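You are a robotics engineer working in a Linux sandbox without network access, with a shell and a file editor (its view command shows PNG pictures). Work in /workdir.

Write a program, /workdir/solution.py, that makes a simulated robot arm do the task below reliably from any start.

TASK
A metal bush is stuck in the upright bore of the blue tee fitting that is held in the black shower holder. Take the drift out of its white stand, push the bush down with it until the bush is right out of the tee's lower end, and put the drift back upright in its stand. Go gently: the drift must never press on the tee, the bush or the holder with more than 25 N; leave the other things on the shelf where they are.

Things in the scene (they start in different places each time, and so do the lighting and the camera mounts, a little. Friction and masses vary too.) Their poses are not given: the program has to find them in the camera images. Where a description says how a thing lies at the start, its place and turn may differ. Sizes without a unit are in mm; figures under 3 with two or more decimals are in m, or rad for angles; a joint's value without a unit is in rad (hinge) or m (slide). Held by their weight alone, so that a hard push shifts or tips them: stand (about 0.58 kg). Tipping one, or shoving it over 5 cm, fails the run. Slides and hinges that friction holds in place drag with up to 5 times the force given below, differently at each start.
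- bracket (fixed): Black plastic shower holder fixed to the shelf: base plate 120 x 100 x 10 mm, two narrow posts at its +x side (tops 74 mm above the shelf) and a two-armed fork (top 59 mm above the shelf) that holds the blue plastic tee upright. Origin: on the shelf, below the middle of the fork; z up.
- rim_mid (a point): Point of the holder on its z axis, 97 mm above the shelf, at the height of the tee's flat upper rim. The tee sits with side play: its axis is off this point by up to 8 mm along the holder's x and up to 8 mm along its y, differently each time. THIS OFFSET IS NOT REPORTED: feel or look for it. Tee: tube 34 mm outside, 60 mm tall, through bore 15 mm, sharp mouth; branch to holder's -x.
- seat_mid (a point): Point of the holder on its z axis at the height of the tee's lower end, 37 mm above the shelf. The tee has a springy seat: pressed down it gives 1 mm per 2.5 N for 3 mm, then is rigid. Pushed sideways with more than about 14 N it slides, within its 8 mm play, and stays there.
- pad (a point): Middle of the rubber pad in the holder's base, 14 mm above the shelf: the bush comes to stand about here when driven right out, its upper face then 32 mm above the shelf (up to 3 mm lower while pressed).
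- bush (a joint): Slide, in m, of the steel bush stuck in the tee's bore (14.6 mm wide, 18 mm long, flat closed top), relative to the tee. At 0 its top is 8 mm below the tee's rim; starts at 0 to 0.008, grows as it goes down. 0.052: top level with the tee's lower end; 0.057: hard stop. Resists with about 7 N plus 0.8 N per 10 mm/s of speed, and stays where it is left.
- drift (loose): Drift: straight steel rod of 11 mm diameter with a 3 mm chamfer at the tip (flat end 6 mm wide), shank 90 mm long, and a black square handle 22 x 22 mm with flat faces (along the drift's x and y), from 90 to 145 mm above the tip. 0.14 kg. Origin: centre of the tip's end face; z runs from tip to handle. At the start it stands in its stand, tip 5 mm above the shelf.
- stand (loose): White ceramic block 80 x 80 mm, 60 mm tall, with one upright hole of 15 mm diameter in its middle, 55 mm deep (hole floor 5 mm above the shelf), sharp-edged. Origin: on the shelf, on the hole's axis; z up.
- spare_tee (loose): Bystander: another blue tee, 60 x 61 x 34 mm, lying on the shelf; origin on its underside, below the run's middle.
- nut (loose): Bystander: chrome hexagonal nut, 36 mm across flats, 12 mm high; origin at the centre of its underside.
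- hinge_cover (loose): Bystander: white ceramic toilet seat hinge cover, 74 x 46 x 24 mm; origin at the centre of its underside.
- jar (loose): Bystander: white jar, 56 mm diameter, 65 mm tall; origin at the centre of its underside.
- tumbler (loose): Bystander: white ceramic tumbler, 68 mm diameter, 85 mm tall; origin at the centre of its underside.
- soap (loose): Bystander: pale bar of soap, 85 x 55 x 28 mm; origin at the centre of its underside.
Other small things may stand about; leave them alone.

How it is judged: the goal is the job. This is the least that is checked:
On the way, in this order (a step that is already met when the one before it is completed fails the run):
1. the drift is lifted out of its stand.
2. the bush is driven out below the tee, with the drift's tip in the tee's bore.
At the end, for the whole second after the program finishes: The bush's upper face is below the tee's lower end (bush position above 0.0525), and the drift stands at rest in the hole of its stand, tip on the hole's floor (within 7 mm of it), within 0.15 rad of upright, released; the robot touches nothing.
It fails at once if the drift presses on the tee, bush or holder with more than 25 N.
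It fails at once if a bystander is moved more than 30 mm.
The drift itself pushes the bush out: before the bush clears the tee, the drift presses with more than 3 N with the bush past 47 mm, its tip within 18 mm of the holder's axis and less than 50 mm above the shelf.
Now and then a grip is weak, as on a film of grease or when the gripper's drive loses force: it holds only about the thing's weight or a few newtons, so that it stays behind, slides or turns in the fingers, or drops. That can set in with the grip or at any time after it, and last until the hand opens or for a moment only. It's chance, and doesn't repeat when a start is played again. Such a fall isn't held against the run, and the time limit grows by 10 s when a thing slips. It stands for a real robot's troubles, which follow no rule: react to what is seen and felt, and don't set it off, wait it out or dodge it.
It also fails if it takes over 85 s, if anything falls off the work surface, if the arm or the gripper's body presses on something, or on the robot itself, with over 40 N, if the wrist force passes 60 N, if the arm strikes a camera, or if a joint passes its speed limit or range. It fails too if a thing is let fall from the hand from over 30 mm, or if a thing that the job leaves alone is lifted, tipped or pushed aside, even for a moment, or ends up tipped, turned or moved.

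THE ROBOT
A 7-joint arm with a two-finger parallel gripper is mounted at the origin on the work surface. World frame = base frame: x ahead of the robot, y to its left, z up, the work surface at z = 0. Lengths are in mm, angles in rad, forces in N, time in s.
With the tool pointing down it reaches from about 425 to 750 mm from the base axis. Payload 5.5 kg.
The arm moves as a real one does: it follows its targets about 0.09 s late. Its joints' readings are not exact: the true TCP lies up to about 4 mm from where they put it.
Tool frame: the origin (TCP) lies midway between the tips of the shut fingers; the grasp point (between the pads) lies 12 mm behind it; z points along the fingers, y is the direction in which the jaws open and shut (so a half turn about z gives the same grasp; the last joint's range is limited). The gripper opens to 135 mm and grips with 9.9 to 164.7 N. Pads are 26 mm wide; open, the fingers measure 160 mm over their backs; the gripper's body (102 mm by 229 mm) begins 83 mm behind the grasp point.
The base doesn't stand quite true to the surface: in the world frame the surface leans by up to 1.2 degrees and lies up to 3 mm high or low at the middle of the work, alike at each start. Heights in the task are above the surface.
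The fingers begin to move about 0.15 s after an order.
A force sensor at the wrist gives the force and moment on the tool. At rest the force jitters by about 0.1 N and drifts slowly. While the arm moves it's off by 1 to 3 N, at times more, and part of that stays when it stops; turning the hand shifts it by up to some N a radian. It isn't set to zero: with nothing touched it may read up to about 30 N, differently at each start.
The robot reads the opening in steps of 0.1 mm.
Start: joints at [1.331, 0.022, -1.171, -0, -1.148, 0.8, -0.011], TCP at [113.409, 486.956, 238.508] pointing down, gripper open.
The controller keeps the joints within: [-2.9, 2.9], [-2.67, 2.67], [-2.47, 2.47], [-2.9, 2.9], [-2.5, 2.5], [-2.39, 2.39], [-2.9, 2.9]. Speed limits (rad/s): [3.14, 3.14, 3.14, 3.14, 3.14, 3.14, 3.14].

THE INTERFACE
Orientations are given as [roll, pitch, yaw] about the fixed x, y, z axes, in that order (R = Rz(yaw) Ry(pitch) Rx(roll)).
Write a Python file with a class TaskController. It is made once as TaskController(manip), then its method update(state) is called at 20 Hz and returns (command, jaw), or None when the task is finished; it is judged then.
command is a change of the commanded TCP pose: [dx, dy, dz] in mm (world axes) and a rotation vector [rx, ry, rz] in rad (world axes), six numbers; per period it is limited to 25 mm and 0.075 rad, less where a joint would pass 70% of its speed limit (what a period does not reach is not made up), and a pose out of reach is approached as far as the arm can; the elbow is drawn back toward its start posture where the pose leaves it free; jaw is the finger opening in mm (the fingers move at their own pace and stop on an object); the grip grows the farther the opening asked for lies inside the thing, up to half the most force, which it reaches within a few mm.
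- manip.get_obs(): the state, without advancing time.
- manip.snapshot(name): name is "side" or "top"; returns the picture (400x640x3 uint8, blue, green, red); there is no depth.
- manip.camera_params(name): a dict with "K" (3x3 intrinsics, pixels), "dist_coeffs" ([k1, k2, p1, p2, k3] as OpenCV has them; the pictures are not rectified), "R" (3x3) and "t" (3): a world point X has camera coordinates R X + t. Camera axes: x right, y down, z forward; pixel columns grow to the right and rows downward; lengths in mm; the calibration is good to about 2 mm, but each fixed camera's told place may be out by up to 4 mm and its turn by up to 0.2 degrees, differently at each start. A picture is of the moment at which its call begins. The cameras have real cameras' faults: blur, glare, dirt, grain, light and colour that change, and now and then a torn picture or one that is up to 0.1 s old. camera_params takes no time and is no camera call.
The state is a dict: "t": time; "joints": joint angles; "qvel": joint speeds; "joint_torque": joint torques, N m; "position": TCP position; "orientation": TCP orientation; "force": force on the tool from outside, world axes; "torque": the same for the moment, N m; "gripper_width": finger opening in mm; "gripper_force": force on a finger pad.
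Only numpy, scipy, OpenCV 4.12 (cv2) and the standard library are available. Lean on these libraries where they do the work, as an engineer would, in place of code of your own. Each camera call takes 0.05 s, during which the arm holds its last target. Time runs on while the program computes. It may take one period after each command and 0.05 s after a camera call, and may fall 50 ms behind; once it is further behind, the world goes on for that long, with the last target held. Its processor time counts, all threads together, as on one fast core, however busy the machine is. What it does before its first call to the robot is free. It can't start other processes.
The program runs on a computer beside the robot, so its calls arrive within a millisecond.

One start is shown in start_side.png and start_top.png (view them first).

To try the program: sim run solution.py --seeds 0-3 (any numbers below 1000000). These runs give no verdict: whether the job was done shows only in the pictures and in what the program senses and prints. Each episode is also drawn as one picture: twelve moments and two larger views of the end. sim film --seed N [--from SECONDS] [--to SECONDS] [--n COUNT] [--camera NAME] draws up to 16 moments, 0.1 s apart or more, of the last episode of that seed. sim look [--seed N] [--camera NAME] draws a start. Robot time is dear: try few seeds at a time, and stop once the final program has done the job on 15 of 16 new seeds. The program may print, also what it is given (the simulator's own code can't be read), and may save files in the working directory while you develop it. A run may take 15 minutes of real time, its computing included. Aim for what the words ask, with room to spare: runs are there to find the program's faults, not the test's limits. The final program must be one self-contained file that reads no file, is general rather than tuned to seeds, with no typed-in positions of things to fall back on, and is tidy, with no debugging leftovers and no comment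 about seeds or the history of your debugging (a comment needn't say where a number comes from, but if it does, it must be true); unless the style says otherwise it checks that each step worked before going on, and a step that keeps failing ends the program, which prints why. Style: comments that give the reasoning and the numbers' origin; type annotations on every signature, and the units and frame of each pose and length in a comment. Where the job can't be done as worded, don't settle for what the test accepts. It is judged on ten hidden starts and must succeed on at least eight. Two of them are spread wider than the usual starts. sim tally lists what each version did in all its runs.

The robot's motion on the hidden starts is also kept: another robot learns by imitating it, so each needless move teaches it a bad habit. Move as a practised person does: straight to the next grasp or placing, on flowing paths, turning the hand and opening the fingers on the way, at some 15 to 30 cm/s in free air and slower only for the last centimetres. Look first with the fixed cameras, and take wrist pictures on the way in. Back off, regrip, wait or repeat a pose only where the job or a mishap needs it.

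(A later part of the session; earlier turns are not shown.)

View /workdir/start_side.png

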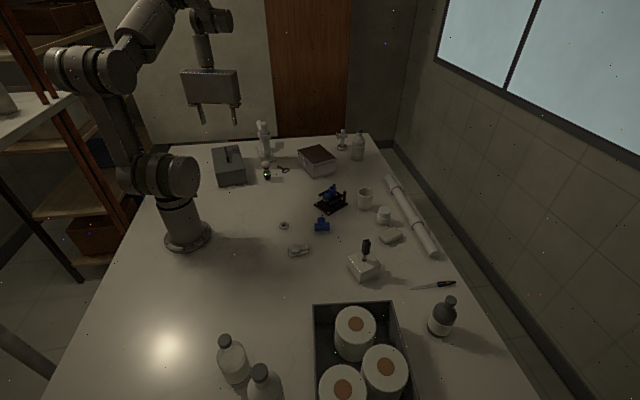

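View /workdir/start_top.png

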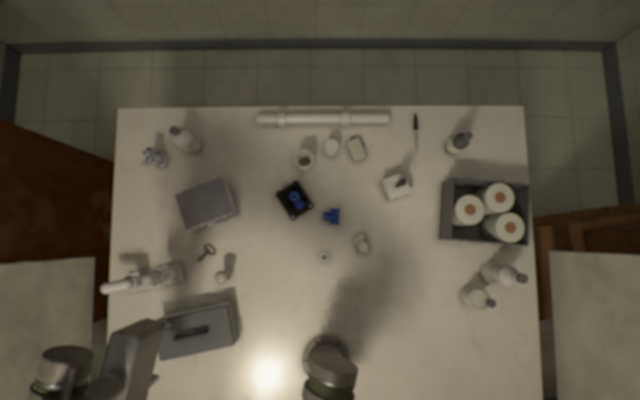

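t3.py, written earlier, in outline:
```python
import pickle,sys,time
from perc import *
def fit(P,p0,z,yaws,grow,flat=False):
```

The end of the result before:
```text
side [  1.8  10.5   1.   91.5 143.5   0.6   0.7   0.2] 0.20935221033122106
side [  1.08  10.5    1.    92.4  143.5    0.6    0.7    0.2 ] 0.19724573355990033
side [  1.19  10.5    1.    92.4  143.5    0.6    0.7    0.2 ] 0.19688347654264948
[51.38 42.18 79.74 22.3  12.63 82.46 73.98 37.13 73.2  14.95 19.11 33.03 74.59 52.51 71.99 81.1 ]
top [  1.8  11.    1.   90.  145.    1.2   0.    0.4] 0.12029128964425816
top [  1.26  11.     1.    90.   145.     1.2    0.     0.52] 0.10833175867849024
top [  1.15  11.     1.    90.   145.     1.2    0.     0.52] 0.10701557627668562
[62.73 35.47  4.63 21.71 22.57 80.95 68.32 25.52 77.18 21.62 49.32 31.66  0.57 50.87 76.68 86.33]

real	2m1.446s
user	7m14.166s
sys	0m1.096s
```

```bash
cd /workdir; cat > t6.py <<'E'
from t3 import *
from multiprocessing import Pool
def model(L,r,zb,zl,rb,r0): return [np.r_[xring(r,-10,zb),xring(r,-L,zb)],np.r_[ring(r0,zl),ring(r0,0)],ring(r0,0),ring(rb,0)]
def chroma(V,p):
    u,v=V.project([p[0],p[1],30])[0].astype(int); c=V.im[v-12:v+12,u-12:u+12].reshape(-1,3); g=c@LUMA
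    blk=np.median(c[g<np.percentile(g,15)],0)
    c=V.im[v-30:v+30,u-30:u+30].reshape(-1,3); g=c@LUMA; wh=np.median(c[g>np.percentile(g,50)],0)
    im=(V.im-blk)/(wh-blk)
    return im[...,0]-.5*(im[...,1]+im[...,2])
KS=(0,1,2,3,4,6,8,10,14,15,16,17,18,19,20,22,23,26,28,30,32,38,86,96)
def run(n,k,x):
    d=D[k];V=View(d['cam'][n],d[n][:3]); p=res[k][0][0]
    P=Patch(V,chroma(V,p),model(*x[:6]),np.r_[p[:2],97],x[6],0,margin=6)
    P.settle(np.r_[p[:2],97],rotz(0),5,True); P.use[:]=True;P.back[:]=0
    b=min((P.residual(np.r_[p[:2],97]+rotz(a)@[6,0,0],rotz(a)).std(),a) for a in np.arange(-3,3.1,.5))[1]
    r=fit(P,np.r_[p[:2],97]+rotz(b)@[6,0,0],97,[b],3,True)
    return P,r
def job(a):
    P,r=run(*a)
    return P.residual(np.r_[r.x[:2],97],rotz(r.x[2])).std()/P.img.ravel()[P.use].std()
if __name__=='__main__':
  pool=Pool(4);X={}
  for n,x in(('side',[48,16,-25,-38,7.5,17,1.]),('top',[48,16,-25,-38,7.5,17,1.3])):
    x=np.array(x);st=np.array([2,1,2,4,.5,.5,.1])
    f=lambda x:np.mean(pool.map(job,[(n,k,x) for k in KS]))
    b=f(x)
    for it in range(2):
        for i in range(7):
            for s in(1,-1):
                while 1:
                    y=x.copy();y[i]+=s*st[i];c=f(y)
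                    if c<b-3e-4:x,b=y,c
                    else:break
        print(n,x,b);st*=.6
    X[n]=x
  T=[]
  for k in KS:
    row=[];q=[]
    for n in X:
        P,r=run(n,k,X[n]);q.append(r.x)
        e=np.zeros(P.h*P.w);e[P.use]=P.residual(np.r_[r.x[:2],97],rotz(r.x[2])); e=e.reshape(P.h,P.w)
        I=P.img[...,0];m=I.max()
        for im in(I/m,(I-e)/m,e/m+.5):
            c=np.zeros((36,36));c[:min(36,P.h),:min(36,P.w)]=im[:36,:36];row.append(c)
    print(k,q[1],q[0]-q[1]);T.append(np.hstack(row))
  im=np.vstack([np.hstack(T[i:i+2]) for i in range(0,24,2)])
  cv2.imwrite('pics/a.png',cv2.resize((im.clip(0,1)*255).astype(np.uint8),None,fx=4,fy=4,interpolation=0))
E
time OMP_NUM_THREADS=1 python3 t6.py
```

View /workdir/pics/a.png

```text
side [ 44.   13.  -25.  -30.    7.5  16.5   1. ] 0.3230046856882247
side [ 44.    13.   -19.   -30.     7.8   16.5    1.06] 0.31394605252443714
top [ 46.   15.  -25.  -50.    8.5  18.    1.2] 0.1669991038924281
top [ 46.   15.  -25.  -45.2   7.9  18.3   1.2] 0.1636951085839167
0 [651.14 163.02  -0.83] [-2.36 -5.2   0.17]
1 [493.05 -89.97   0.64] [-1.35 -9.46  0.21]
2 [564.3  110.72  -0.51] [-2.64 -8.96  0.35]
3 [ 588.98 -182.11    0.25] [  5.76 -11.23   0.12]
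4 [624.14  84.64  -0.71] [ -1.97 -10.3    0.18]
6 [656.3  167.13  -0.37] [-1.04 -9.35  0.28]
8 [439.47 226.26   0.56] [  4.75 -14.2    0.17]
10 [580.47 130.39  -0.32] [  0.63 -13.29   0.3 ]
14 [ 595.31 -209.44    0.46] [  1.46 -10.42   0.14]
15 [473.8  229.05  -0.48] [  2.28 -11.7    0.15]
16 [ 522.8  -166.73   -0.45] [ -3.47 -11.92   0.14]
17 [533.23 168.4   -0.08] [  1.76 -14.65   0.1 ]
18 [605.45 -96.17  -0.17] [-1.2  -8.79  0.17]
19 [ 483.56 -243.87   -0.62] [ -0.98 -11.27   0.12]
20 [ 433.52 -239.72    0.11] [ -2.52 -14.02   0.17]
22 [634.72 -47.29   0.62] [ 1.04 -5.86  0.17]
23 [675.14 154.44  -0.77] [ 5.35 -9.75  0.31]
26 [642.51  89.54  -0.02] [ -0.04 -10.26   0.24]
28 [557.74 157.46  -0.27] [-0.31 -8.    0.26]
30 [611.6   55.44  -0.12] [ -0.85 -11.39   0.24]
32 [673.74 -60.43  -0.01] [ 1.01 -9.39  0.25]
38 [521.53 104.04  -0.13] [  4.28 -11.88   0.17]
86 [607.21 132.85  -0.33] [ 0.33 -8.42  0.3 ]
96 [460.57 194.87   0.16] [ 3.76 -7.07  0.17]

real	2m6.757s
user	6m59.493s
sys	0m8.625s
```

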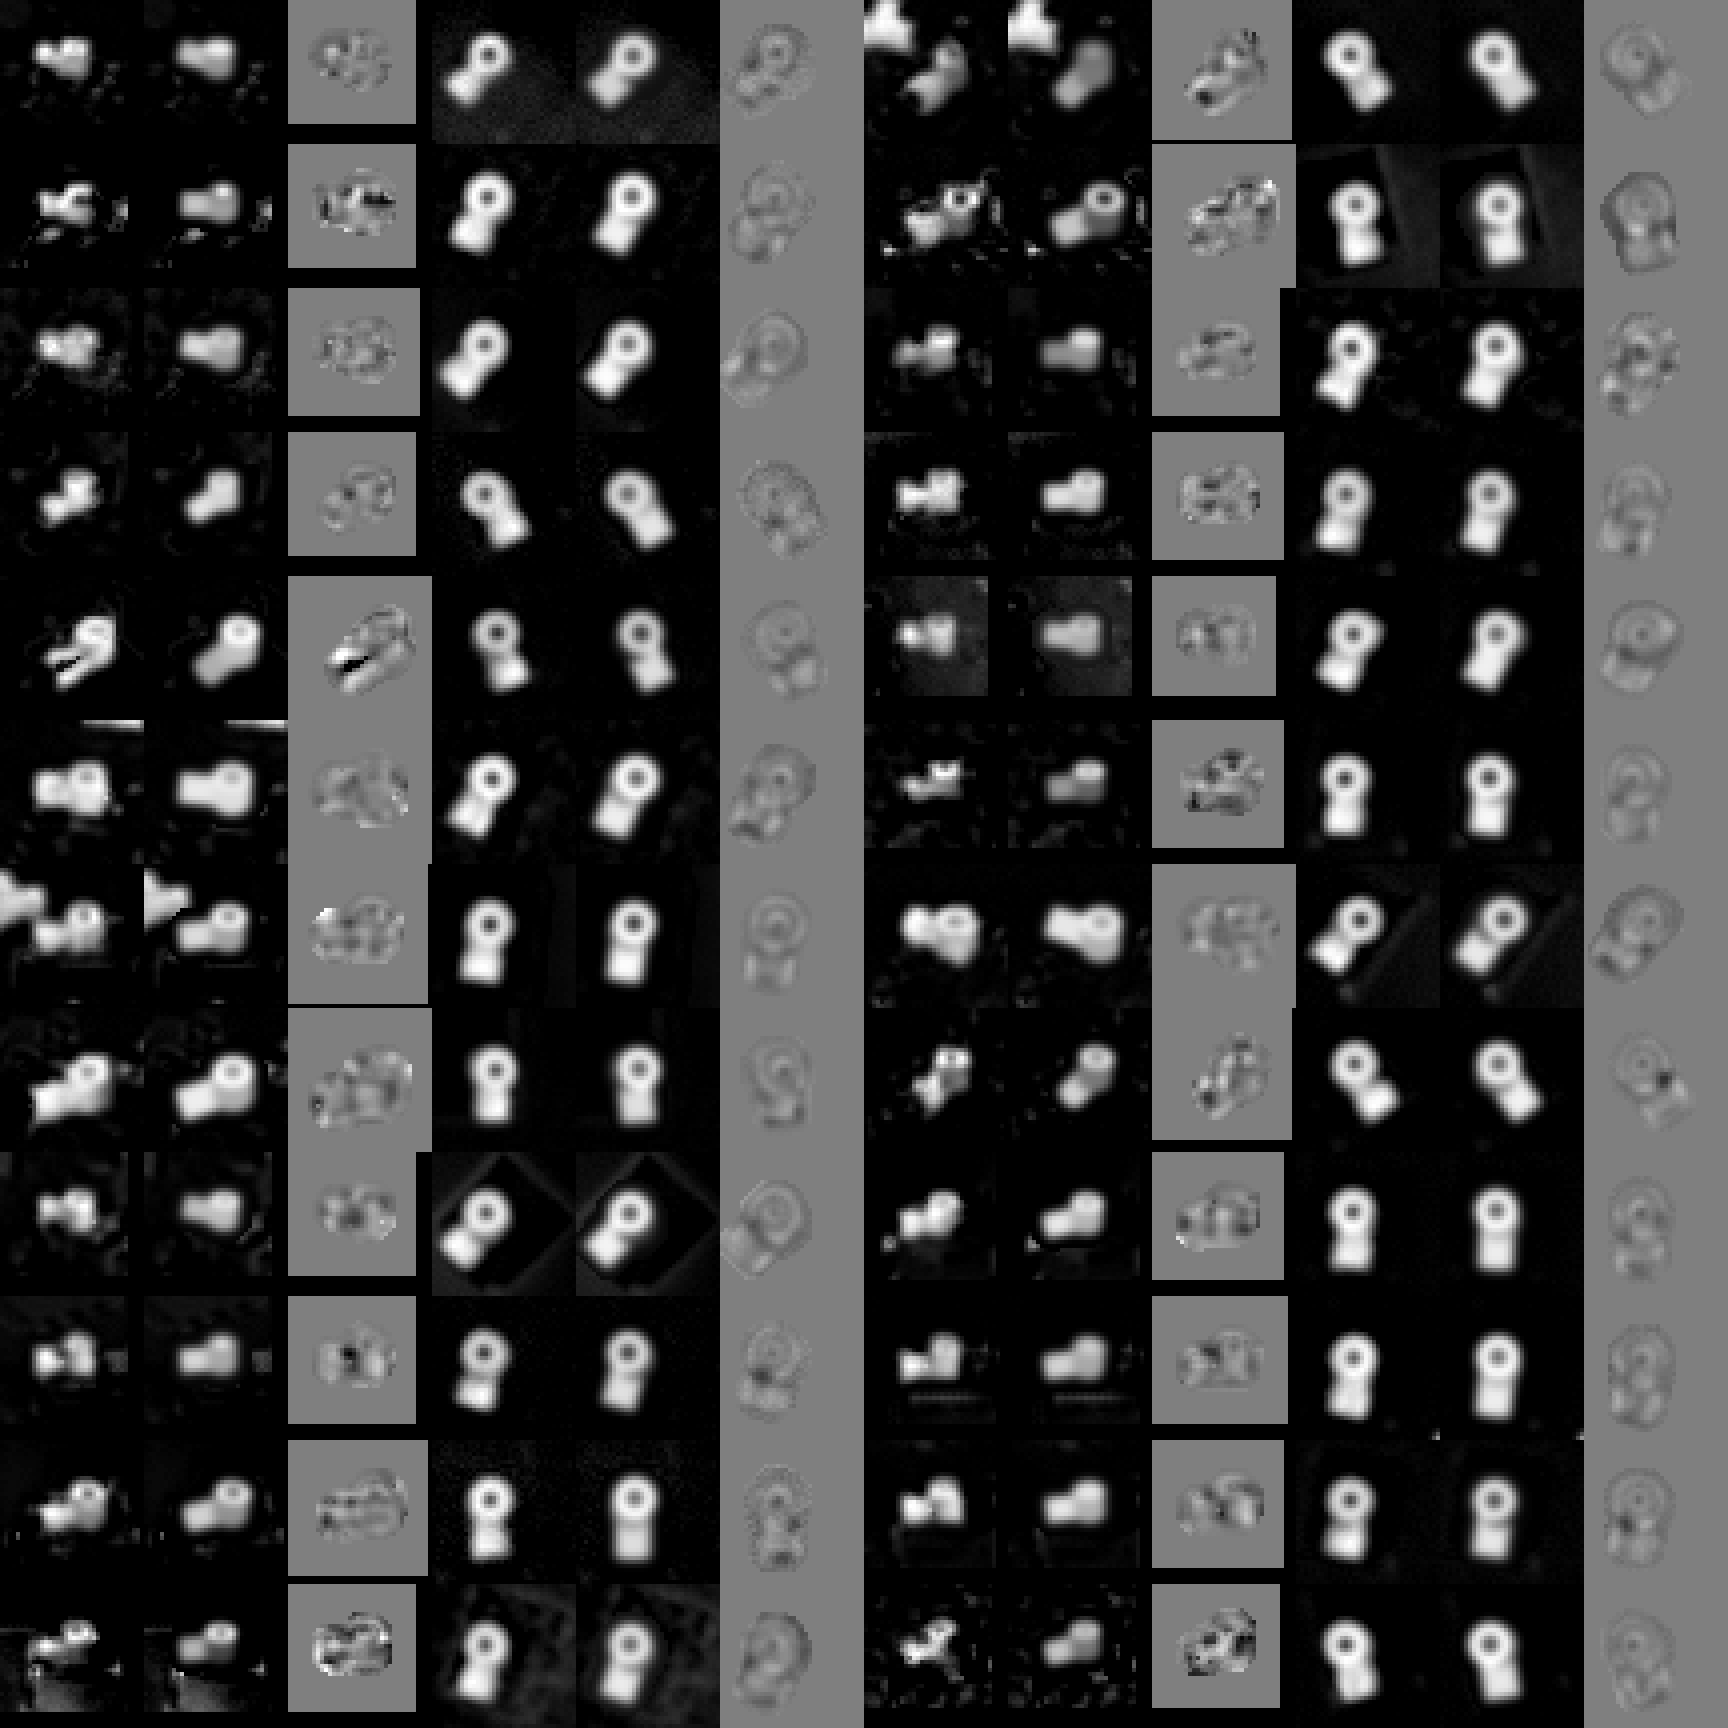

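```bash
cd /workdir; mkdir -p logs; cat > exp_tail.py <<'E'

import pickle,time,os
from scipy.spatial.transform import Rotation as Rot
def octa(h,c,z): return np.array([[sx*a,sy*b,z] for sx in(1,-1) for sy in(1,-1) for a,b in((h,h-c),(h-c,h))],float)
def dmodel(h,c,z0,z1): return [ring(7.5,55),np.r_[ring(5.5,55),ring(5.5,z0)],np.r_[octa(h,c,z0),octa(h,c,z1)],octa(h,c,z1)]
def jac(P,q,z):
    f=lambda q:P.residual(np.r_[q[:2],z],rotz(q[2])); r=f(q); st=[.3,.3,.03]
    return np.stack([(f(q+np.eye(3)[i]*st[i])-r)/st[i] for i in range(3)],1)
def fit(P,p0,z,yaws,grow,flat=False):
    xy=np.array(p0[:2]); best=None
    for yaw in yaws:
        q=np.r_[xy,yaw] if best is None else np.r_[best.x[:2],yaw]
        if best is None:
            P.settle(np.r_[q[:2],z],rotz(q[2]),grow+1.5,flat)
            q=least_squares(lambda q:P.residual(np.r_[q[:2],z],rotz(q[2])),q,jac=lambda q:jac(P,q,z),x_scale=[1,1,.1],max_nfev=8).x
            P.settle(np.r_[q[:2],z],rotz(q[2]),grow,flat)
        r=least_squares(lambda q:P.residual(np.r_[q[:2],z],rotz(q[2])),q,jac=lambda q:jac(P,q,z),x_scale=[1,1,.1],max_nfev=10,loss='soft_l1',f_scale=.05)
        if best is None or r.cost<best.cost: best=r
    return best
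def chroma(V,p):
    u,v=V.project([p[0],p[1],30])[0].astype(int); c=V.im[v-12:v+12,u-12:u+12].reshape(-1,3); g=c@LUMA
    blk=np.median(c[g<np.percentile(g,15)],0)
    c=V.im[v-30:v+30,u-30:u+30].reshape(-1,3); g=c@LUMA; wh=np.median(c[g>np.percentile(g,50)],0)
    im=(V.im-blk)/(wh-blk)
    return im[...,0]-.5*(im[...,1]+im[...,2])
def see(S,T):
    p=peaks(tee_map(S,T),1)[0]; d=peaks(drift_map(S,T)*(np.hypot(GX-p[0],GY-p[1])>100),1)[0]
    P=Patch(T,chroma(T,p),[np.r_[xring(15,-10,-25),xring(15,-46,-25)],np.r_[ring(18,-45),ring(18,0)],ring(18,0),ring(8,0)],np.r_[p[:2],97],1.2,0,margin=6)
    P.settle(np.r_[p[:2],97],rotz(0),5,True); P.use[:]=True;P.back[:]=0
    b=min((P.residual(np.r_[p[:2],97]+rotz(a)@[6,0,0],rotz(a)).std(),a) for a in np.arange(-3,3.1,.5))[1]
    tee=fit(P,np.r_[p[:2],97]+rotz(b)@[6,0,0],97,[b],3,True).x
    P=Patch(S,S.grey,dmodel(10.5,1,92.4,143.5),np.r_[d[:2],5],.6,.7,margin=6);P.shrink=.2
    ds=fit(P,d,5,[0,.5,1.05],2).x
    P=Patch(T,T.grey,dmodel(11,1,90,145),np.r_[d[:2],5],1.2,0,margin=6);P.shrink=.5
    dt=fit(P,d,5,[ds[2]],3.5).x
    return tee,ds,dt
class TaskController:
    def __init__(s,m):
        s.m=m;s.g=s.job();s.log=[];s.pics=[];s.tag='';s.jaw=135
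    def update(s,st):
        s.s=st
        if not s.log: s.p=st['position'].copy();s.R=Rot.from_euler('xyz',st['orientation'])
        p,R=s.p.copy(),s.R
        try: next(s.g)
        except StopIteration:
            pickle.dump(dict(log=s.log,pics=s.pics,cam=s.cam,seen=s.seen),open(f'/workdir/logs/e{len(os.listdir("/workdir/logs")):03d}.pkl','wb'));return None
        s.log.append(dict(st,cmd=s.p.copy(),tag=s.tag,jaw=s.jaw))
        return np.r_[s.p-p,(s.R*R.inv()).as_rotvec()],s.jaw
    def snap(s,n,tag):
        st=s.m.get_obs();im=s.m.snapshot(n);s.pics.append((tag,n,st,im));return im
    def wait(s,n):
        for _ in range(n): yield
    def go(s,p,R=None,v=200):
        p=np.array(p,float);a=s.p.copy();R0=s.R;rv=((R or R0)*R0.inv()).as_rotvec()
        n=int(max(np.linalg.norm(p-a)/v*1.5,np.linalg.norm(rv)*1.5,.4)*20)
        for i in range(1,n+1):
            u=i/n;u=u*u*(3-2*u);q=a+(p-a)*u;r=np.hypot(*q[:2]);rr=np.hypot(*a[:2])*(1-u)+np.hypot(*p[:2])*u
            q[:2]*=rr/r;s.p=q;s.R=Rot.from_rotvec(rv*u)*R0;yield
    def until(s,d,v,F,dist):
        d=np.array(d,float);a=s.p.copy()
        while -(s.s['force']-s.f0)@d<F and np.linalg.norm(s.p-a)<dist:
            s.p=s.p+d*v*.05;yield
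        return np.linalg.norm(s.p-a)<dist
    def tare(s):
        yield from s.wait(6);s.f0=np.mean([l['force'] for l in s.log[-2:]],0)
    def centre(s,name):
        for ax in np.eye(3)[:2]:
            e=[]
            for sg in(1,-1):
                s.tag=name+'wig';yield from s.until(ax*sg,4,2,10);e.append(s.s['position'].copy())
            print(name,'gap',np.round((e[0]-e[1])@ax,2));yield from s.go(s.p+ax*(((e[0]+e[1])/2-s.p)@ax));yield from s.wait(3)
        print(name,'centre',s.s['position'].round(2))
    def job(s):
        s.cam={n:s.m.camera_params(n) for n in('side','top')}
        S,T=[View(s.cam[n],[s.snap(n,'start') for _ in range(3)]) for n in('side','top')]
        tee,ds,dt=s.seen=see(S,T);print(tee.round(2),ds.round(2),dt.round(2),s.m.get_obs()['t'])
        yield
        yaw=(ds[2]+2.0+np.pi/4)%(np.pi/2)-np.pi/4-2.0
        R=Rot.from_euler('xyz',[np.pi,0,yaw]);s.jaw=60;s.tag='go'
        yield from s.go([*dt[:2],185],R,250);s.tag='down'
        yield from s.go([*dt[:2],110],None,120);yield from s.tare()
        s.snap('side','open');s.snap('top','open')
        s.tag='close';s.jaw=12;yield from s.wait(24)
        print('grip',s.s['position'].round(2),s.s['gripper_width'],s.s['gripper_force'],(s.s['force']-s.f0).round(2))
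        s.snap('side','shut')
        s.tag='lift';yield from s.go(s.p+[0,0,15],None,60);yield from s.wait(5)
        yield from s.centre('stand');home=s.p.copy()
        s.tag='lift2';yield from s.go([*home[:2],230],None,150);s.tag='carry'
        yield from s.go([*(home[:2]+tee[:2]-dt[:2]),230]);yield from s.go([*s.p[:2],215]);yield from s.tare()
        s.snap('side','hover');s.snap('top','hover');print('aim',s.s['position'].round(2))
        s.tag='touch';yield from s.until([0,0,-1],10,4,40);print('touch',s.s['position'].round(2))
        if s.s['position'][2]<105+91:
            yield from s.go(s.p+[0,0,2]);yield from s.tare();yield from s.centre('tee')
            s.tag='push';yield from s.until([0,0,-1],15,19,35)
            s.tag='push2';yield from s.until([0,0,-1],4,19,45);print('stop',s.s['position'].round(2));yield from s.wait(5);s.snap('side','bottom')
        s.tag='out';yield from s.go([*s.p[:2],230],None,100);s.tag='back'
        yield from s.go([*home[:2],230]);yield from s.go([*home[:2],175]);yield from s.tare()
        s.tag='in';yield from s.until([0,0,-1],20,4,55);yield from s.until([0,0,-1],5,4,25);print('floor',s.s['position'].round(2));yield from s.wait(4)
        s.tag='open';s.jaw=60;yield from s.wait(15);yield from s.go(s.p+[0,0,130]);yield from s.wait(3)
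        for _ in range(3): s.snap('side','end')
        print('yaw',np.degrees(yaw)%90)
E
cat perc.py exp_tail.py > exp.py; sim run exp.py --seeds 0-1
cat > pl.py <<'E'
import pickle,sys,numpy as np
np.set_printoptions(suppress=True,linewidth=200,precision=2,floatmode='fixed',sign=' ')
d=pickle.load(open(sys.argv[1],'rb'));L=d['log'];f0=L[0]['force'];m0=L[0]['torque']
a,b,st=[float(x) for x in sys.argv[2:5]]
for l in L[::int(st)]:
    if a<=l['t']<=b: print(f"{l['t']:.2f} {l['tag']:9s}",l['position'],l['cmd']-l['position'],l['force']-f0,(l['torque']-m0)*10,f"{l['gripper_width']:.1f} {l['gripper_force']:.1f}")
E
```

```text
seed 0: ran (46.95 s, 0.25 s of it while the program computed)
  peaks (forces smoothed over 0.04 s; joint_speed as a share of its limit): {'wrist_N': 25.88, 'joint_speed': 0.22}
  printed:
    [651.35 163.    -0.83] [ 5.8738e+02 -1.0380e+02 -9.0000e-02] [ 5.8683e+02 -9.9360e+01  3.3000e-01] 0.55
    grip [587.77 -99.01 110.55] 21.753999999999998 42.79632031917572 [ 0.09 -0.08  0.72]
    stand gap 9.48
    stand gap 9.32
    stand centre [592.8  -94.72 125.38]
    aim [657.32 168.68 215.23]
    touch [656.58 169.25 194.25]
    tee gap 6.14
    tee gap 9.54
    tee centre [655.32 173.05 195.19]
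    stop [657.57 174.18 156.37]
    floor [592.13 -93.33 160.79]
    yaw 85.11375396422474
seed 1: ran (36.12 s, 0.32 s of it while the program computed)
  peaks (forces smoothed over 0.04 s; joint_speed as a share of its limit): {'wrist_N': 6.37, 'joint_speed': 0.2}
  printed:
    [493.2  -89.98   0.64] [440.77 297.04  -4.75] [439.72 307.55  -4.77] 0.6167
    grip [440.11 308.44 110.56] 21.753999999999998 80.72617435148914 [-0.69  0.01  0.52]
    stand gap 9.17
    stand gap 10.24
    stand centre [444.8  310.87 125.54]
    aim [497.6  -83.79 215.34]
    touch [498.65 -83.98 202.11]
    floor [444.69 313.84 110.56]
    yaw 87.64271168868989
seed 0 drawn, picture: /workdir/pics/film_4_0.png
seed 1 drawn, picture: /workdir/pics/film_4_1.png
2 run
```

```bash
cd /workdir; python3 pl.py logs/e000.pkl 0 47 4
```

View /workdir/pics/film_4_0.png

```text
0.00           [ 113.30  486.63  237.96] [ 0.00  0.00  0.00] [ 0.00  0.00  0.00] [ 0.00  0.00  0.00] 135.1 0.0
0.82 go        [ 113.70  486.53  237.96] [ 7.60 -0.99 -1.18] [-0.97  0.47 -0.24] [ 0.16  0.99 -0.14] 135.0 0.0
1.02 go        [ 126.49  483.89  238.07] [17.11 -2.10 -4.53] [-0.51 -0.18  0.39] [ 0.07  0.63  0.06] 103.3 0.0
1.22 go        [ 153.69  479.63  235.88] [23.89 -5.68 -7.20] [-0.51  0.44 -0.20] [ 0.18  0.54 -0.08] 64.8 0.0
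1.42 go        [ 191.31  471.28  232.28] [ 28.70 -10.80  -9.64] [ 0.40  0.25  0.05] [-0.01  0.45 -0.09] 60.0 0.0
1.62 go        [ 235.69  455.73  225.95] [ 31.07 -15.14 -10.08] [-0.88  1.88 -0.99] [ 0.07  0.22 -0.08] 60.0 0.0
1.82 go        [ 282.88  433.86  219.09] [ 30.25 -18.76 -10.25] [ 0.52  1.36  0.54] [ 0.14  0.05 -0.09] 60.0 0.0
2.02 go        [ 328.27  407.02  212.09] [ 26.71 -20.54 -10.12] [ 0.17  0.39 -0.40] [ 0.05 -0.23 -0.11] 60.0 0.0
2.22 go        [ 368.04  378.07  205.41] [ 21.41 -19.87  -9.70] [ 1.41  0.33 -0.96] [-0.17 -0.27 -0.10] 60.0 0.0
2.42 go        [ 399.85  350.59  199.47] [ 15.38 -16.82  -8.96] [ 0.77 -0.62  0.53] [-0.42 -0.35  0.02] 60.0 0.0
2.62 go        [ 422.79  328.04  194.73] [  9.17 -11.83  -7.91] [ 1.24  0.26  0.95] [-0.50 -0.36 -0.07] 60.0 0.0
2.82 go        [ 436.30  313.01  189.61] [ 3.09 -5.10 -4.54] [ 0.40 -0.33  0.53] [-0.62 -0.28 -0.06] 60.0 0.0
3.02 down      [ 440.15  307.68  186.10] [-0.43 -0.14 -6.66] [ 0.56  0.30  0.33] [-0.19  0.00 -0.10] 60.0 0.0
3.22 down      [ 440.09  307.53  174.16] [ -0.37   0.01 -14.37] [ 0.88  0.58  0.18] [-0.05  0.06 -0.02] 60.0 0.0
3.42 down      [ 439.94  307.42  151.49] [ -0.23   0.13 -16.28] [ 1.24  0.64  0.61] [-0.01  0.04 -0.10] 60.0 0.0
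3.62 down      [ 440.17  307.58  128.74] [ -0.45  -0.04 -13.18] [ 0.81  0.31 -0.83] [-0.10 -0.10 -0.11] 60.0 0.0
3.82 down      [ 440.01  307.49  112.79] [-0.30  0.06 -2.79] [ 0.95  0.38 -1.06] [-0.13 -0.01 -0.03] 60.0 0.0
4.02 down      [ 440.11  307.56  110.64] [-0.40 -0.01 -0.64] [ 0.63 -0.04  0.07] [-0.68 -0.38 -0.16] 60.0 0.0
4.32 close     [ 439.72  308.28  110.63] [-0.01 -0.73 -0.63] [ 0.48  0.37  0.06] [-0.17 -0.05  0.02] 60.0 0.0
4.52 close     [ 439.78  308.32  110.64] [-0.06 -0.78 -0.64] [ 0.56  0.40 -0.08] [-0.14 -0.06 -0.10] 38.1 0.0
4.72 close     [ 440.11  308.45  110.55] [-0.39 -0.90 -0.55] [-0.14  0.60  0.63] [-0.35  1.71 -0.08] 21.8 80.7
4.92 close     [ 440.10  308.45  110.55] [-0.39 -0.91 -0.55] [ 0.07  0.29  0.50] [-0.75  1.82 -0.13] 21.8 80.7
5.12 close     [ 440.11  308.44  110.56] [-0.39 -0.90 -0.56] [-0.01  0.28  0.82] [-0.77  1.88 -0.21] 21.8 80.7
5.32 close     [ 440.12  308.44  110.56] [-0.40 -0.90 -0.56] [-0.09  0.19  0.97] [-0.76  1.86 -0.12] 21.8 80.7
5.57 lift      [ 440.12  308.44  110.55] [-0.41 -0.89  4.19] [-0.14  0.42  0.94] [-0.73  1.78 -0.14] 21.8 80.7
5.77 lift      [ 439.36  307.93  114.40] [ 0.35 -0.39  9.96] [-0.03  0.43 -1.89] [-0.25  0.35 -0.10] 21.8 80.7
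5.97 lift      [ 439.53  308.04  122.30] [ 0.18 -0.49  2.70] [-0.13  0.50 -1.29] [ 0.05 -0.00 -0.04] 21.8 80.7
6.17 standwig  [ 439.38  307.94  123.28] [ 0.74 -0.40  1.72] [ 0.26  0.17 -1.67] [ 0.03  0.11 -0.08] 21.8 80.7
6.37 standwig  [ 439.95  308.03  124.33] [ 0.97 -0.48  0.67] [ 0.14  0.26 -1.79] [ 0.07 -0.07 -0.10] 21.8 80.7
6.57 standwig  [ 440.63  307.77  125.31] [ 1.09 -0.23 -0.31] [-0.31  0.94 -1.67] [ 1.07  2.48 -0.13] 21.8 80.7
6.77 standwig  [ 441.30  307.69  126.23] [ 1.22 -0.14 -1.23] [-0.40  0.35 -1.52] [ 0.32  2.93 -0.13] 21.8 80.7
6.97 standwig  [ 441.98  307.63  127.16] [ 1.34 -0.08 -2.16] [-0.39  0.47 -1.35] [-0.22  2.95 -0.11] 21.8 80.7
7.17 standwig  [ 443.42  308.06  127.83] [ 0.70 -0.51 -2.83] [-0.32  0.29 -1.24] [-1.02  2.48 -0.03] 21.8 80.7
7.37 standwig  [ 444.50  308.27  126.35] [ 0.42 -0.73 -1.35] [-0.80  0.13 -0.99] [-0.55  3.19 -0.12] 21.8 80.7
7.57 standwig  [ 445.00  308.10  125.78] [ 0.71 -0.55 -0.78] [-0.83  0.66 -1.31] [ 0.96  2.71 -0.12] 21.8 80.7
7.77 standwig  [ 445.79  308.09  125.56] [ 0.72 -0.54 -0.56] [-0.48  0.40 -1.01] [ 0.28  3.00 -0.18] 21.8 80.7
7.97 standwig  [ 446.65  308.09  125.53] [ 0.67 -0.55 -0.53] [-0.18  0.30 -1.18] [-0.07  3.07 -0.14] 21.8 80.7
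8.17 standwig  [ 447.48  308.12  125.52] [ 0.64 -0.57 -0.52] [-0.40  0.35 -1.20] [-0.18  3.13 -0.23] 21.8 80.7
8.37 standwig  [ 448.29  308.14  125.52] [ 0.63 -0.59 -0.52] [-0.76  0.27 -1.00] [-0.13  3.12 -0.18] 21.8 80.7
8.57 standwig  [ 449.11  308.15  125.53] [ 0.60 -0.60 -0.53] [-0.75  0.36 -1.35] [-0.11  3.11 -0.10] 21.8 80.7
8.77 standwig  [ 449.87  307.95  125.53] [-0.56 -0.41 -0.53] [-0.33  0.54 -1.38] [ 1.23  2.97 -0.14] 21.8 80.7
8.97 standwig  [ 450.13  307.60  125.55] [-1.61 -0.06 -0.55] [-0.22  0.88 -1.21] [ 1.64  2.00 -0.16] 21.8 80.7
9.17 standwig  [ 450.12  307.60  125.55] [-2.41 -0.05 -0.55] [-0.49  0.74 -1.38] [ 1.59  2.04 -0.15] 21.8 80.7
9.37 standwig  [ 449.88  307.44  125.45] [-2.96  0.11 -0.45] [ 0.64  0.76 -1.36] [ 1.40  0.24 -0.09] 21.8 80.7
9.57 standwig  [ 448.01  306.54  125.61] [-1.89  1.01 -0.61] [ 0.85  1.25 -1.18] [ 2.84 -1.05 -0.05] 21.8 80.7
9.77 standwig  [ 445.66  306.55  125.65] [-0.34  1.00 -0.65] [ 0.57  0.33 -1.05] [ 0.29 -0.63 -0.11] 21.8 80.7
9.97 standwig  [ 445.17  307.28  125.56] [-0.66  0.26 -0.56] [ 0.88  0.12 -1.56] [-0.68 -2.07 -0.07] 21.8 80.8
10.17 standwig  [ 444.54  307.51  125.58] [-0.82  0.04 -0.58] [ 1.21  0.23 -1.15] [-0.83 -2.82 -0.09] 21.8 80.8
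10.37 standwig  [ 443.77  307.58  125.57] [-0.86 -0.04 -0.57] [ 1.26  0.21 -1.56] [-0.32 -2.86 -0.12] 21.8 80.8
10.57 standwig  [ 442.97  307.59  125.57] [-0.85 -0.05 -0.57] [ 1.36  0.44 -1.69] [-0.06 -2.76 -0.12] 21.8 80.8
10.77 standwig  [ 442.17  307.58  125.55] [-0.85 -0.03 -0.55] [ 1.44  0.27 -1.57] [ 0.03 -2.80 -0.12] 21.8 80.8
10.97 standwig  [ 441.35  307.57  125.54] [-0.83 -0.02 -0.54] [ 1.42  0.45 -1.44] [-0.07 -2.82 -0.02] 21.8 80.8
11.17 standwig  [ 440.55  307.56  125.55] [-0.84 -0.02 -0.55] [ 1.65  0.17 -1.58] [-0.09 -2.74 -0.01] 21.8 80.8
11.37 standwig  [ 440.14  307.55  125.56] [ 2.19 -0.00 -0.56] [ 1.35  0.32 -1.55] [ 0.05 -2.43 -0.01] 21.8 80.8
11.57 standwig  [ 440.55  307.85  125.56] [ 4.38 -0.30 -0.56] [ 0.20  0.01 -1.75] [-0.35  0.27 -0.11] 21.8 80.7
11.77 standwig  [ 444.05  308.83  125.50] [ 0.88 -1.08 -0.50] [-0.15 -0.08 -1.24] [-1.67  2.69 -0.07] 21.8 80.7
11.97 standwig  [ 445.18  308.70  125.56] [-0.25 -0.16 -0.56] [ 0.40 -0.05 -1.41] [-0.54  0.77 -0.05] 21.8 80.7
12.17 standwig  [ 445.35  308.79  125.50] [-0.42  0.55 -0.50] [-0.06 -0.04 -1.46] [-0.89  1.51 -0.16] 21.8 80.7
12.37 standwig  [ 445.53  308.90  125.47] [-0.59  1.25 -0.47] [-0.50 -0.20 -1.41] [-1.72  3.07 -0.05] 21.8 80.7
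12.57 standwig  [ 446.02  309.24  125.50] [-1.09  1.70 -0.50] [-0.19 -0.13 -1.37] [-1.59  2.70 -0.11] 21.8 80.7
12.77 standwig  [ 446.14  309.90  125.53] [-1.21  1.85 -0.53] [-0.50 -0.51 -1.02] [-2.23  2.23 -0.15] 21.8 80.7
12.97 standwig  [ 445.32  312.10  125.56] [-0.39  0.45 -0.56] [ 0.34 -0.20 -1.20] [-2.69  0.46 -0.04] 21.8 80.7
13.17 standwig  [ 445.01  313.42  125.57] [-0.08 -0.08 -0.57] [ 0.50 -0.21 -1.07] [-3.11 -0.43 -0.12] 21.8 80.7
13.37 standwig  [ 444.87  314.30  125.56] [ 0.06 -0.15 -0.56] [ 0.83 -0.44 -1.04] [-3.12 -0.37 -0.14] 21.8 80.7
13.57 standwig  [ 444.82  315.07  125.54] [ 0.12 -0.13 -0.54] [ 0.59 -0.60 -1.03] [-3.14 -0.10  0.01] 21.8 80.7
13.77 standwig  [ 444.79  315.86  125.53] [ 0.14 -0.12 -0.53] [ 0.63 -0.44 -1.31] [-3.10  0.02 -0.10] 21.8 80.7
13.97 standwig  [ 444.81  316.65  125.53] [ 0.13 -0.11 -0.53] [ 0.24 -0.52 -1.52] [-3.22  0.16 -0.11] 21.8 80.7
14.17 standwig  [ 444.80  317.46  125.52] [ 0.13 -0.11 -0.52] [ 0.66 -0.62 -1.02] [-3.20  0.08 -0.09] 21.8 80.7
14.37 standwig  [ 444.82  318.24  125.53] [ 0.11 -0.89 -0.53] [ 0.28 -0.35 -1.39] [-2.84  0.13 -0.20] 21.8 80.7
14.57 standwig  [ 444.81  318.27  125.52] [ 0.12 -1.72 -0.52] [ 0.04 -0.60 -1.25] [-2.89  0.28 -0.13] 21.8 80.7
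14.77 standwig  [ 444.82  318.27  125.52] [ 0.11 -2.52 -0.52] [ 0.44 -0.37 -1.30] [-2.84  0.16 -0.04] 21.8 80.7
14.97 standwig  [ 444.82  318.27  125.52] [ 0.11 -3.32 -0.52] [ 0.32 -0.43 -1.40] [-3.00  0.17 -0.14] 21.8 80.7
15.17 standwig  [ 445.31  317.04  125.41] [-0.38 -2.90 -0.41] [ 0.66  0.56 -1.50] [ 0.38 -0.55 -0.18] 21.8 80.7
15.37 standwig  [ 444.85  314.98  125.57] [ 0.08 -1.64 -0.57] [ 0.68  0.75 -1.23] [ 2.56 -0.14 -0.04] 21.8 80.7
15.57 standwig  [ 444.06  313.27  125.61] [ 0.87 -0.72 -0.61] [ 0.70  1.14 -1.65] [ 2.61 -1.03 -0.09] 21.8 80.7
15.77 standwig  [ 444.48  312.70  125.55] [ 0.46 -0.95 -0.55] [ 0.29  1.59 -1.65] [ 3.22  0.85 -0.16] 21.8 80.7
15.97 standwig  [ 444.68  312.04  125.54] [ 0.25 -1.10 -0.54] [ 0.02  1.36 -1.30] [ 2.76  0.74 -0.17] 21.8 80.7
16.17 standwig  [ 444.79  311.32  125.55] [ 0.15 -1.17 -0.55] [ 0.28  1.36 -1.20] [ 2.89  0.49 -0.16] 21.8 80.7
16.37 standwig  [ 444.83  310.54  125.54] [ 0.10 -1.20 -0.54] [ 0.23  1.13 -1.28] [ 2.85  0.17 -0.13] 21.8 80.7
16.57 standwig  [ 444.83  309.74  125.54] [ 0.10 -1.19 -0.54] [ 0.15  1.25 -1.33] [ 2.79  0.07 -0.03] 21.8 80.7
16.77 standwig  [ 444.92  308.77  125.54] [ 0.01 -1.02 -0.54] [ 0.00  1.40 -1.19] [ 3.44  1.05 -0.14] 21.8 80.7
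16.97 standwig  [ 445.19  307.66  125.54] [-0.26  1.59 -0.54] [ 0.27  1.13 -1.34] [ 2.53  0.57 -0.05] 21.8 80.7
17.17 standwig  [ 445.16  307.71  125.54] [-0.22  5.00 -0.54] [ 0.78  0.26 -1.49] [ 1.11 -0.63 -0.04] 21.8 80.7
17.37 standwig  [ 444.69  310.36  125.61] [ 0.24  2.58 -0.61] [ 0.70 -0.39 -1.80] [-1.76 -0.05 -0.10] 21.8 80.7
17.57 lift2     [ 446.27  312.91  127.26] [-1.34  0.03  8.66] [ 0.23  0.20 -2.58] [-1.21  0.56  0.01] 21.8 80.7
17.77 lift2     [ 447.69  314.51  144.29] [-2.76 -1.57 17.67] [-0.16  0.20 -2.06] [-0.84  0.74 -0.10] 21.8 80.7
17.97 lift2     [ 446.66  313.98  173.11] [-1.73 -1.04 19.93] [ 1.00  0.63 -1.81] [-0.07  0.31 -0.09] 21.8 80.7
18.17 lift2     [ 446.94  314.18  204.40] [-2.01 -1.24 14.68] [ 0.05  0.40 -0.86] [-0.12  0.27 -0.07] 21.8 80.7
18.37 lift2     [ 446.16  313.64  225.92] [-1.23 -0.70  4.08] [ 0.84  0.11 -0.65] [-0.00  0.27 -0.06] 21.8 80.7
18.57 carry     [ 445.46  313.16  230.70] [ 1.67 -4.23 -0.70] [ 0.10  0.31 -1.40] [-0.08  0.22 -0.07] 21.8 80.7
18.77 carry     [ 448.24  307.89  230.56] [  5.01 -10.51  -0.56] [ 0.11  1.34 -1.08] [ 0.51  0.34 -0.16] 21.8 80.7
18.97 carry     [ 456.43  292.78  230.08] [  6.00 -13.99  -0.08] [ 0.32  0.98 -1.69] [ 0.43  0.04 -0.14] 21.8 80.7
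19.17 carry     [ 464.83  269.97  230.06] [  8.79 -16.42  -0.06] [-0.21 -0.33 -1.29] [ 0.35  0.06 -0.07] 21.8 80.7
19.37 carry     [ 477.37  242.84  230.46] [  8.23 -20.70  -0.46] [ 0.49 -0.11 -1.50] [ 0.37 -0.05 -0.07] 21.8 80.7
19.57 carry     [ 489.22  209.53  230.53] [  7.76 -24.12  -0.53] [ 0.52  0.46 -1.80] [ 0.20 -0.08 -0.11] 21.8 80.7
19.77 carry     [ 500.00  171.38  230.55] [  6.40 -26.67  -0.55] [ 1.23 -0.24 -1.40] [ 0.18 -0.15 -0.12] 21.8 80.7
19.97 carry     [ 508.41  129.86  230.55] [  4.38 -27.88  -0.55] [ 0.78  0.91 -1.21] [ 0.17 -0.21 -0.12] 21.8 80.7
20.17 carry     [ 513.57   87.03  230.56] [  2.07 -27.53  -0.56] [ 0.51  0.71 -0.88] [-0.14 -0.23  0.04] 21.8 80.7
20.37 carry     [ 515.16   45.27  230.58] [ -0.04 -25.62  -0.58] [ 0.70 -0.37 -0.95] [-0.25 -0.11  0.00] 21.8 80.7
20.57 carry     [ 513.61    6.82  230.59] [ -1.57 -22.37  -0.59] [ 0.33 -0.36 -1.54] [-0.41 -0.14 -0.01] 21.8 80.7
20.77 carry     [509.85 -26.41 230.60] [ -2.27 -18.13  -0.60] [ 0.56 -0.03 -1.64] [-0.52 -0.09 -0.01] 21.8 80.7
20.97 carry     [505.68 -52.94 230.59] [ -2.61 -13.29  -0.59] [ 0.42 -0.17 -1.58] [-0.50  0.01 -0.04] 21.8 80.7
21.17 carry     [501.62 -71.86 230.57] [-1.93 -7.98 -0.57] [ 0.27  0.11 -1.82] [-0.57  0.10  0.01] 21.8 80.7
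21.37 carry     [498.97 -82.49 230.56] [-0.56 -2.10 -0.56] [ 0.55 -0.21 -1.36] [-0.56  0.29 -0.11] 21.8 80.7
21.57 carry     [498.36 -84.78 229.13] [ 0.06  0.20 -6.63] [ 0.20 -0.04 -0.69] [-0.18  0.07 -0.06] 21.8 80.7
21.77 carry     [497.92 -83.88 219.33] [ 0.49 -0.71 -4.33] [ 0.51  0.38 -1.54] [ 0.09 -0.06 -0.15] 21.8 80.7
21.97 carry     [497.57 -83.79 215.25] [ 0.84 -0.79 -0.25] [ 0.32  0.45 -1.48] [-0.11  0.06 -0.14] 21.8 80.7
22.27 touch     [497.62 -83.80 215.34] [ 0.79 -0.79 -1.34] [ 0.57  0.25 -1.42] [-0.03 -0.02 -0.17] 21.8 80.7
22.47 touch     [497.94 -83.85 213.75] [ 0.47 -0.74 -1.75] [ 0.28  0.31 -1.06] [-0.01  0.02 -0.13] 21.8 80.7
22.67 touch     [498.38 -83.93 211.81] [ 0.03 -0.65 -1.81] [ 0.52  0.19 -1.34] [-0.12  0.09 -0.09] 21.8 80.7
22.87 touch     [498.51 -83.95 209.83] [-0.09 -0.63 -1.83] [ 0.65  0.35 -1.29] [-0.08  0.05 -0.08] 21.8 80.7
23.07 touch     [498.54 -83.97 207.85] [-0.13 -0.62 -1.85] [ 0.54  0.79 -1.38] [-0.03  0.13 -0.14] 21.8 80.7
23.27 touch     [498.57 -83.97 205.85] [-0.16 -0.62 -1.85] [ 0.52  0.49 -1.34] [-0.07  0.08 -0.10] 21.8 80.7
23.47 touch     [498.57 -83.97 203.85] [-0.16 -0.62 -1.85] [ 0.51  0.29 -1.17] [-0.13 -0.00 -0.08] 21.8 80.7
23.67 out       [498.65 -83.98 202.11] [-0.23 -0.61 -0.34] [-0.15  0.32  2.63] [ 0.33  1.57 -0.04] 21.8 80.7
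23.87 out       [500.41 -84.30 204.92] [-2.00 -0.29 15.75] [ 0.76  0.52 -3.62] [-0.35 -0.62 -0.20] 21.8 80.7
24.07 back      [501.46 -84.51 228.73] [-2.97  0.23  1.27] [ 0.30  0.70  0.11] [ 0.00  0.20 -0.07] 21.8 80.7
24.27 back      [499.96 -84.13 231.57] [ 0.41  6.90 -1.57] [ 0.17 -1.08 -1.27] [-1.70  0.61 -0.04] 21.8 80.7
24.47 back      [501.54 -74.10 230.63] [ 2.60 12.57 -0.63] [ 0.74 -0.32 -1.28] [-0.60  0.10 -0.19] 21.8 80.7
24.67 back      [504.59 -54.15 230.29] [ 4.17 16.21 -0.29] [ 0.33  0.46 -1.68] [-0.46 -0.03 -0.06] 21.8 80.7
24.87 back      [509.03 -27.45 230.24] [ 3.96 20.17 -0.24] [ 0.28  0.21 -1.38] [-0.44 -0.27 -0.08] 21.8 80.7
25.07 back      [ 513.30    5.35  230.34] [ 2.23 23.89 -0.34] [ 0.92 -0.28 -1.03] [-0.29 -0.13 -0.09] 21.8 80.7
25.27 back      [ 514.98   43.39  230.34] [ 0.28 26.58 -0.34] [ 1.15 -0.06 -0.93] [-0.22 -0.09 -0.10] 21.8 80.7
25.47 back      [ 513.55   84.91  230.34] [-2.04 27.82 -0.34] [ 0.30 -0.42 -1.13] [-0.14 -0.22 -0.12] 21.8 80.7
25.67 back      [ 508.58  127.72  230.32] [-4.29 27.44 -0.32] [ 1.07  0.03 -1.68] [ 0.09 -0.32 -0.05] 21.8 80.7
25.87 back      [ 500.30  169.44  230.33] [-6.03 25.58 -0.33] [ 0.95  1.08 -1.44] [ 0.04 -0.11 -0.17] 21.8 80.7
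26.07 back      [ 489.55  207.96  230.33] [-6.94 22.58 -0.33] [ 2.10  0.38 -0.77] [ 0.19 -0.13 -0.08] 21.8 80.7
26.27 back      [ 477.61  241.67  230.32] [-6.91 18.79 -0.32] [ 1.23 -0.07 -1.64] [ 0.30  0.05 -0.12] 21.8 80.7
26.47 back      [ 466.30  269.66  230.42] [-6.40 14.41 -0.42] [ 0.34  1.40 -2.19] [ 0.35  0.04 -0.08] 21.8 80.7
26.67 back      [ 456.46  291.06  230.48] [-5.06  9.88 -0.48] [ 0.14  0.77 -1.54] [ 0.34  0.23 -0.09] 21.8 80.7
26.87 back      [ 449.10  305.55  230.51] [-2.91  5.11 -0.51] [ 0.16  0.58 -1.23] [ 0.31  0.21 -0.14] 21.8 80.7
27.07 back      [ 445.27  312.71  230.52] [-0.33  0.23 -2.89] [ 0.26  0.73 -1.09] [ 0.38  0.26 -0.10] 21.8 80.7
27.27 back      [ 443.69  312.80  219.90] [  1.25   0.14 -27.49] [ 0.04  0.22  0.65] [ 0.01  0.05 -0.08] 21.8 80.7
27.47 back      [ 443.24  312.53  181.37] [ 1.69  0.41 -6.37] [ 0.13  0.44 -4.17] [ 0.12 -0.23 -0.14] 21.8 80.7
27.67 back      [ 444.27  313.24  174.86] [ 0.66 -0.29  0.14] [ 0.61  0.18 -1.03] [ 0.08 -0.07 -0.12] 21.8 80.7
27.87 in        [ 445.14  312.86  175.22] [-0.20  0.08 -3.22] [ 0.13  0.52 -1.21] [ 0.05 -0.04 -0.04] 21.8 80.7
28.07 in        [ 445.25  312.93  171.28] [-0.32  0.01 -3.28] [ 0.74  0.32 -1.27] [ 0.05 -0.09 -0.03] 21.8 80.7
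28.27 in        [ 445.23  312.92  167.21] [-0.29  0.03 -3.21] [ 0.43  0.13 -1.23] [-0.02  0.11 -0.10] 21.8 80.7
28.47 in        [ 445.25  312.93  163.19] [-0.32  0.01 -3.19] [ 0.78  0.25 -1.16] [-0.06  0.00 -0.08] 21.8 80.7
28.67 in        [ 445.25  312.93  159.17] [-0.31  0.01 -3.17] [ 0.38  0.17 -1.53] [-0.06  0.09 -0.10] 21.8 80.7
28.87 in        [ 445.26  312.94  155.19] [-0.33 -0.00 -3.19] [ 0.60  0.24 -1.12] [-0.01  0.04 -0.05] 21.8 80.7
29.07 in        [ 445.27  312.95  151.26] [-0.34 -0.01 -3.26] [ 0.75  0.50 -1.50] [ 0.00  0.05 -0.10] 21.8 80.7
29.27 in        [ 445.30  312.97  147.38] [-0.36 -0.03 -3.38] [ 0.29  0.13 -1.45] [ 0.00  0.11 -0.13] 21.8 80.7
29.47 in        [ 445.32  312.99  143.52] [-0.38 -0.05 -3.52] [ 0.46  0.46 -1.38] [-0.08  0.09 -0.08] 21.8 80.7
29.67 in        [ 445.38  313.02  139.73] [-0.44 -0.08 -3.73] [ 0.94  0.49 -1.30] [-0.04  0.05 -0.13] 21.8 80.7
29.87 in        [ 445.45  313.08  135.97] [-0.52 -0.14 -3.97] [ 0.70  0.58 -0.73] [ 0.12 -0.27 -0.09] 21.8 80.7
30.07 in        [ 445.55  313.14  132.27] [-0.61 -0.20 -4.27] [ 0.67  0.51 -1.06] [ 0.37 -0.37 -0.07] 21.8 80.7
30.27 in        [ 445.64  313.22  128.60] [-0.71 -0.28 -4.60] [ 0.97  0.63 -1.20] [ 0.72 -0.81 -0.15] 21.8 80.7
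30.47 in        [ 445.76  313.28  124.95] [-0.83 -0.34 -4.95] [ 1.34  0.04 -0.44] [ 0.29 -1.14  0.02] 21.8 80.7
30.67 in        [ 445.27  313.38  120.77] [-0.34 -0.44 -1.77] [ 1.12  1.01 -1.19] [ 1.55 -2.08  0.01] 21.8 80.8
30.87 in        [ 445.16  313.31  119.38] [-0.23 -0.37 -1.38] [ 1.05  0.63 -1.08] [ 1.61 -2.30 -0.01] 21.8 80.8
31.07 in        [ 445.09  313.25  118.25] [-0.16 -0.31 -1.25] [ 1.28  0.97 -0.96] [ 1.62 -2.18 -0.06] 21.8 80.8
31.27 in        [ 445.07  313.25  117.21] [-0.13 -0.31 -1.21] [ 1.28  0.88 -1.01] [ 1.62 -2.21 -0.04] 21.8 80.8
31.47 in        [ 445.06  313.24  116.21] [-0.12 -0.30 -1.21] [ 1.06  0.84 -1.08] [ 1.56 -2.19 -0.12] 21.8 80.8
31.67 in        [ 445.06  313.23  115.20] [-0.12 -0.29 -1.20] [ 1.04  0.74 -1.29] [ 1.59 -2.08 -0.08] 21.8 80.8
31.87 in        [ 445.05  313.23  114.21] [-0.12 -0.29 -1.21] [ 1.05  0.97 -0.80] [ 1.59 -2.14 -0.03] 21.8 80.8
32.07 in        [ 444.61  313.79  113.18] [ 0.32 -0.85 -1.18] [ 1.38  0.50 -1.08] [ 0.27 -2.81 -0.06] 21.8 80.8
32.27 in        [ 444.65  313.80  112.19] [ 0.28 -0.86 -1.19] [ 1.15  0.46 -0.83] [ 0.20 -2.92 -0.12] 21.8 80.8
32.47 in        [ 444.68  313.82  111.20] [ 0.25 -0.88 -1.20] [ 1.33  0.61 -0.78] [ 0.23 -3.10 -0.02] 21.8 80.8
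32.67 in        [ 444.72  313.84  110.49] [ 0.21 -0.90 -0.99] [ 0.42  0.09  5.50] [-0.97 -0.14 -0.14] 21.8 80.8
32.87 open      [ 444.73  313.86  110.47] [ 0.20 -0.92 -0.97] [ 0.36  0.15  6.39] [-1.40  0.82 -0.02] 21.8 80.8
33.07 open      [ 444.46  313.68  110.07] [ 0.47 -0.74 -0.57] [ 0.11  0.38  0.15] [-0.26  0.14 -0.13] 34.3 0.0
33.27 open      [ 444.37  313.62  109.96] [ 0.56 -0.68 -0.46] [ 0.37  0.16 -0.04] [-0.07  0.07 -0.10] 59.2 0.0
33.47 open      [ 444.36  313.62  109.95] [ 0.57 -0.68 -0.45] [ 0.27  0.35  0.29] [-0.12  0.03 -0.07] 60.0 0.0
33.67 open      [ 444.35  313.61  109.94] [ 0.58 -0.67  8.26] [ 0.30  0.25 -0.04] [-0.12  0.02 -0.03] 60.0 0.0
33.87 open      [ 446.89  315.36  123.12] [-1.96 -2.42 26.31] [ 0.86  0.80 -0.56] [ 0.11 -0.37 -0.07] 60.0 0.0
34.07 open      [ 446.14  314.83  158.44] [-1.21 -1.89 31.33] [ 0.63 -0.59 -0.34] [-0.05  0.01 -0.20] 60.0 0.0
34.27 open      [ 446.89  315.33  201.08] [-1.96 -2.39 23.56] [-0.46  0.39  0.31] [-0.11  0.19 -0.06] 60.0 0.0
34.47 open      [ 447.01  315.39  232.33] [-2.08 -2.45  7.17] [ 0.34  0.06  1.01] [-0.01 -0.11 -0.05] 60.0 0.0
```

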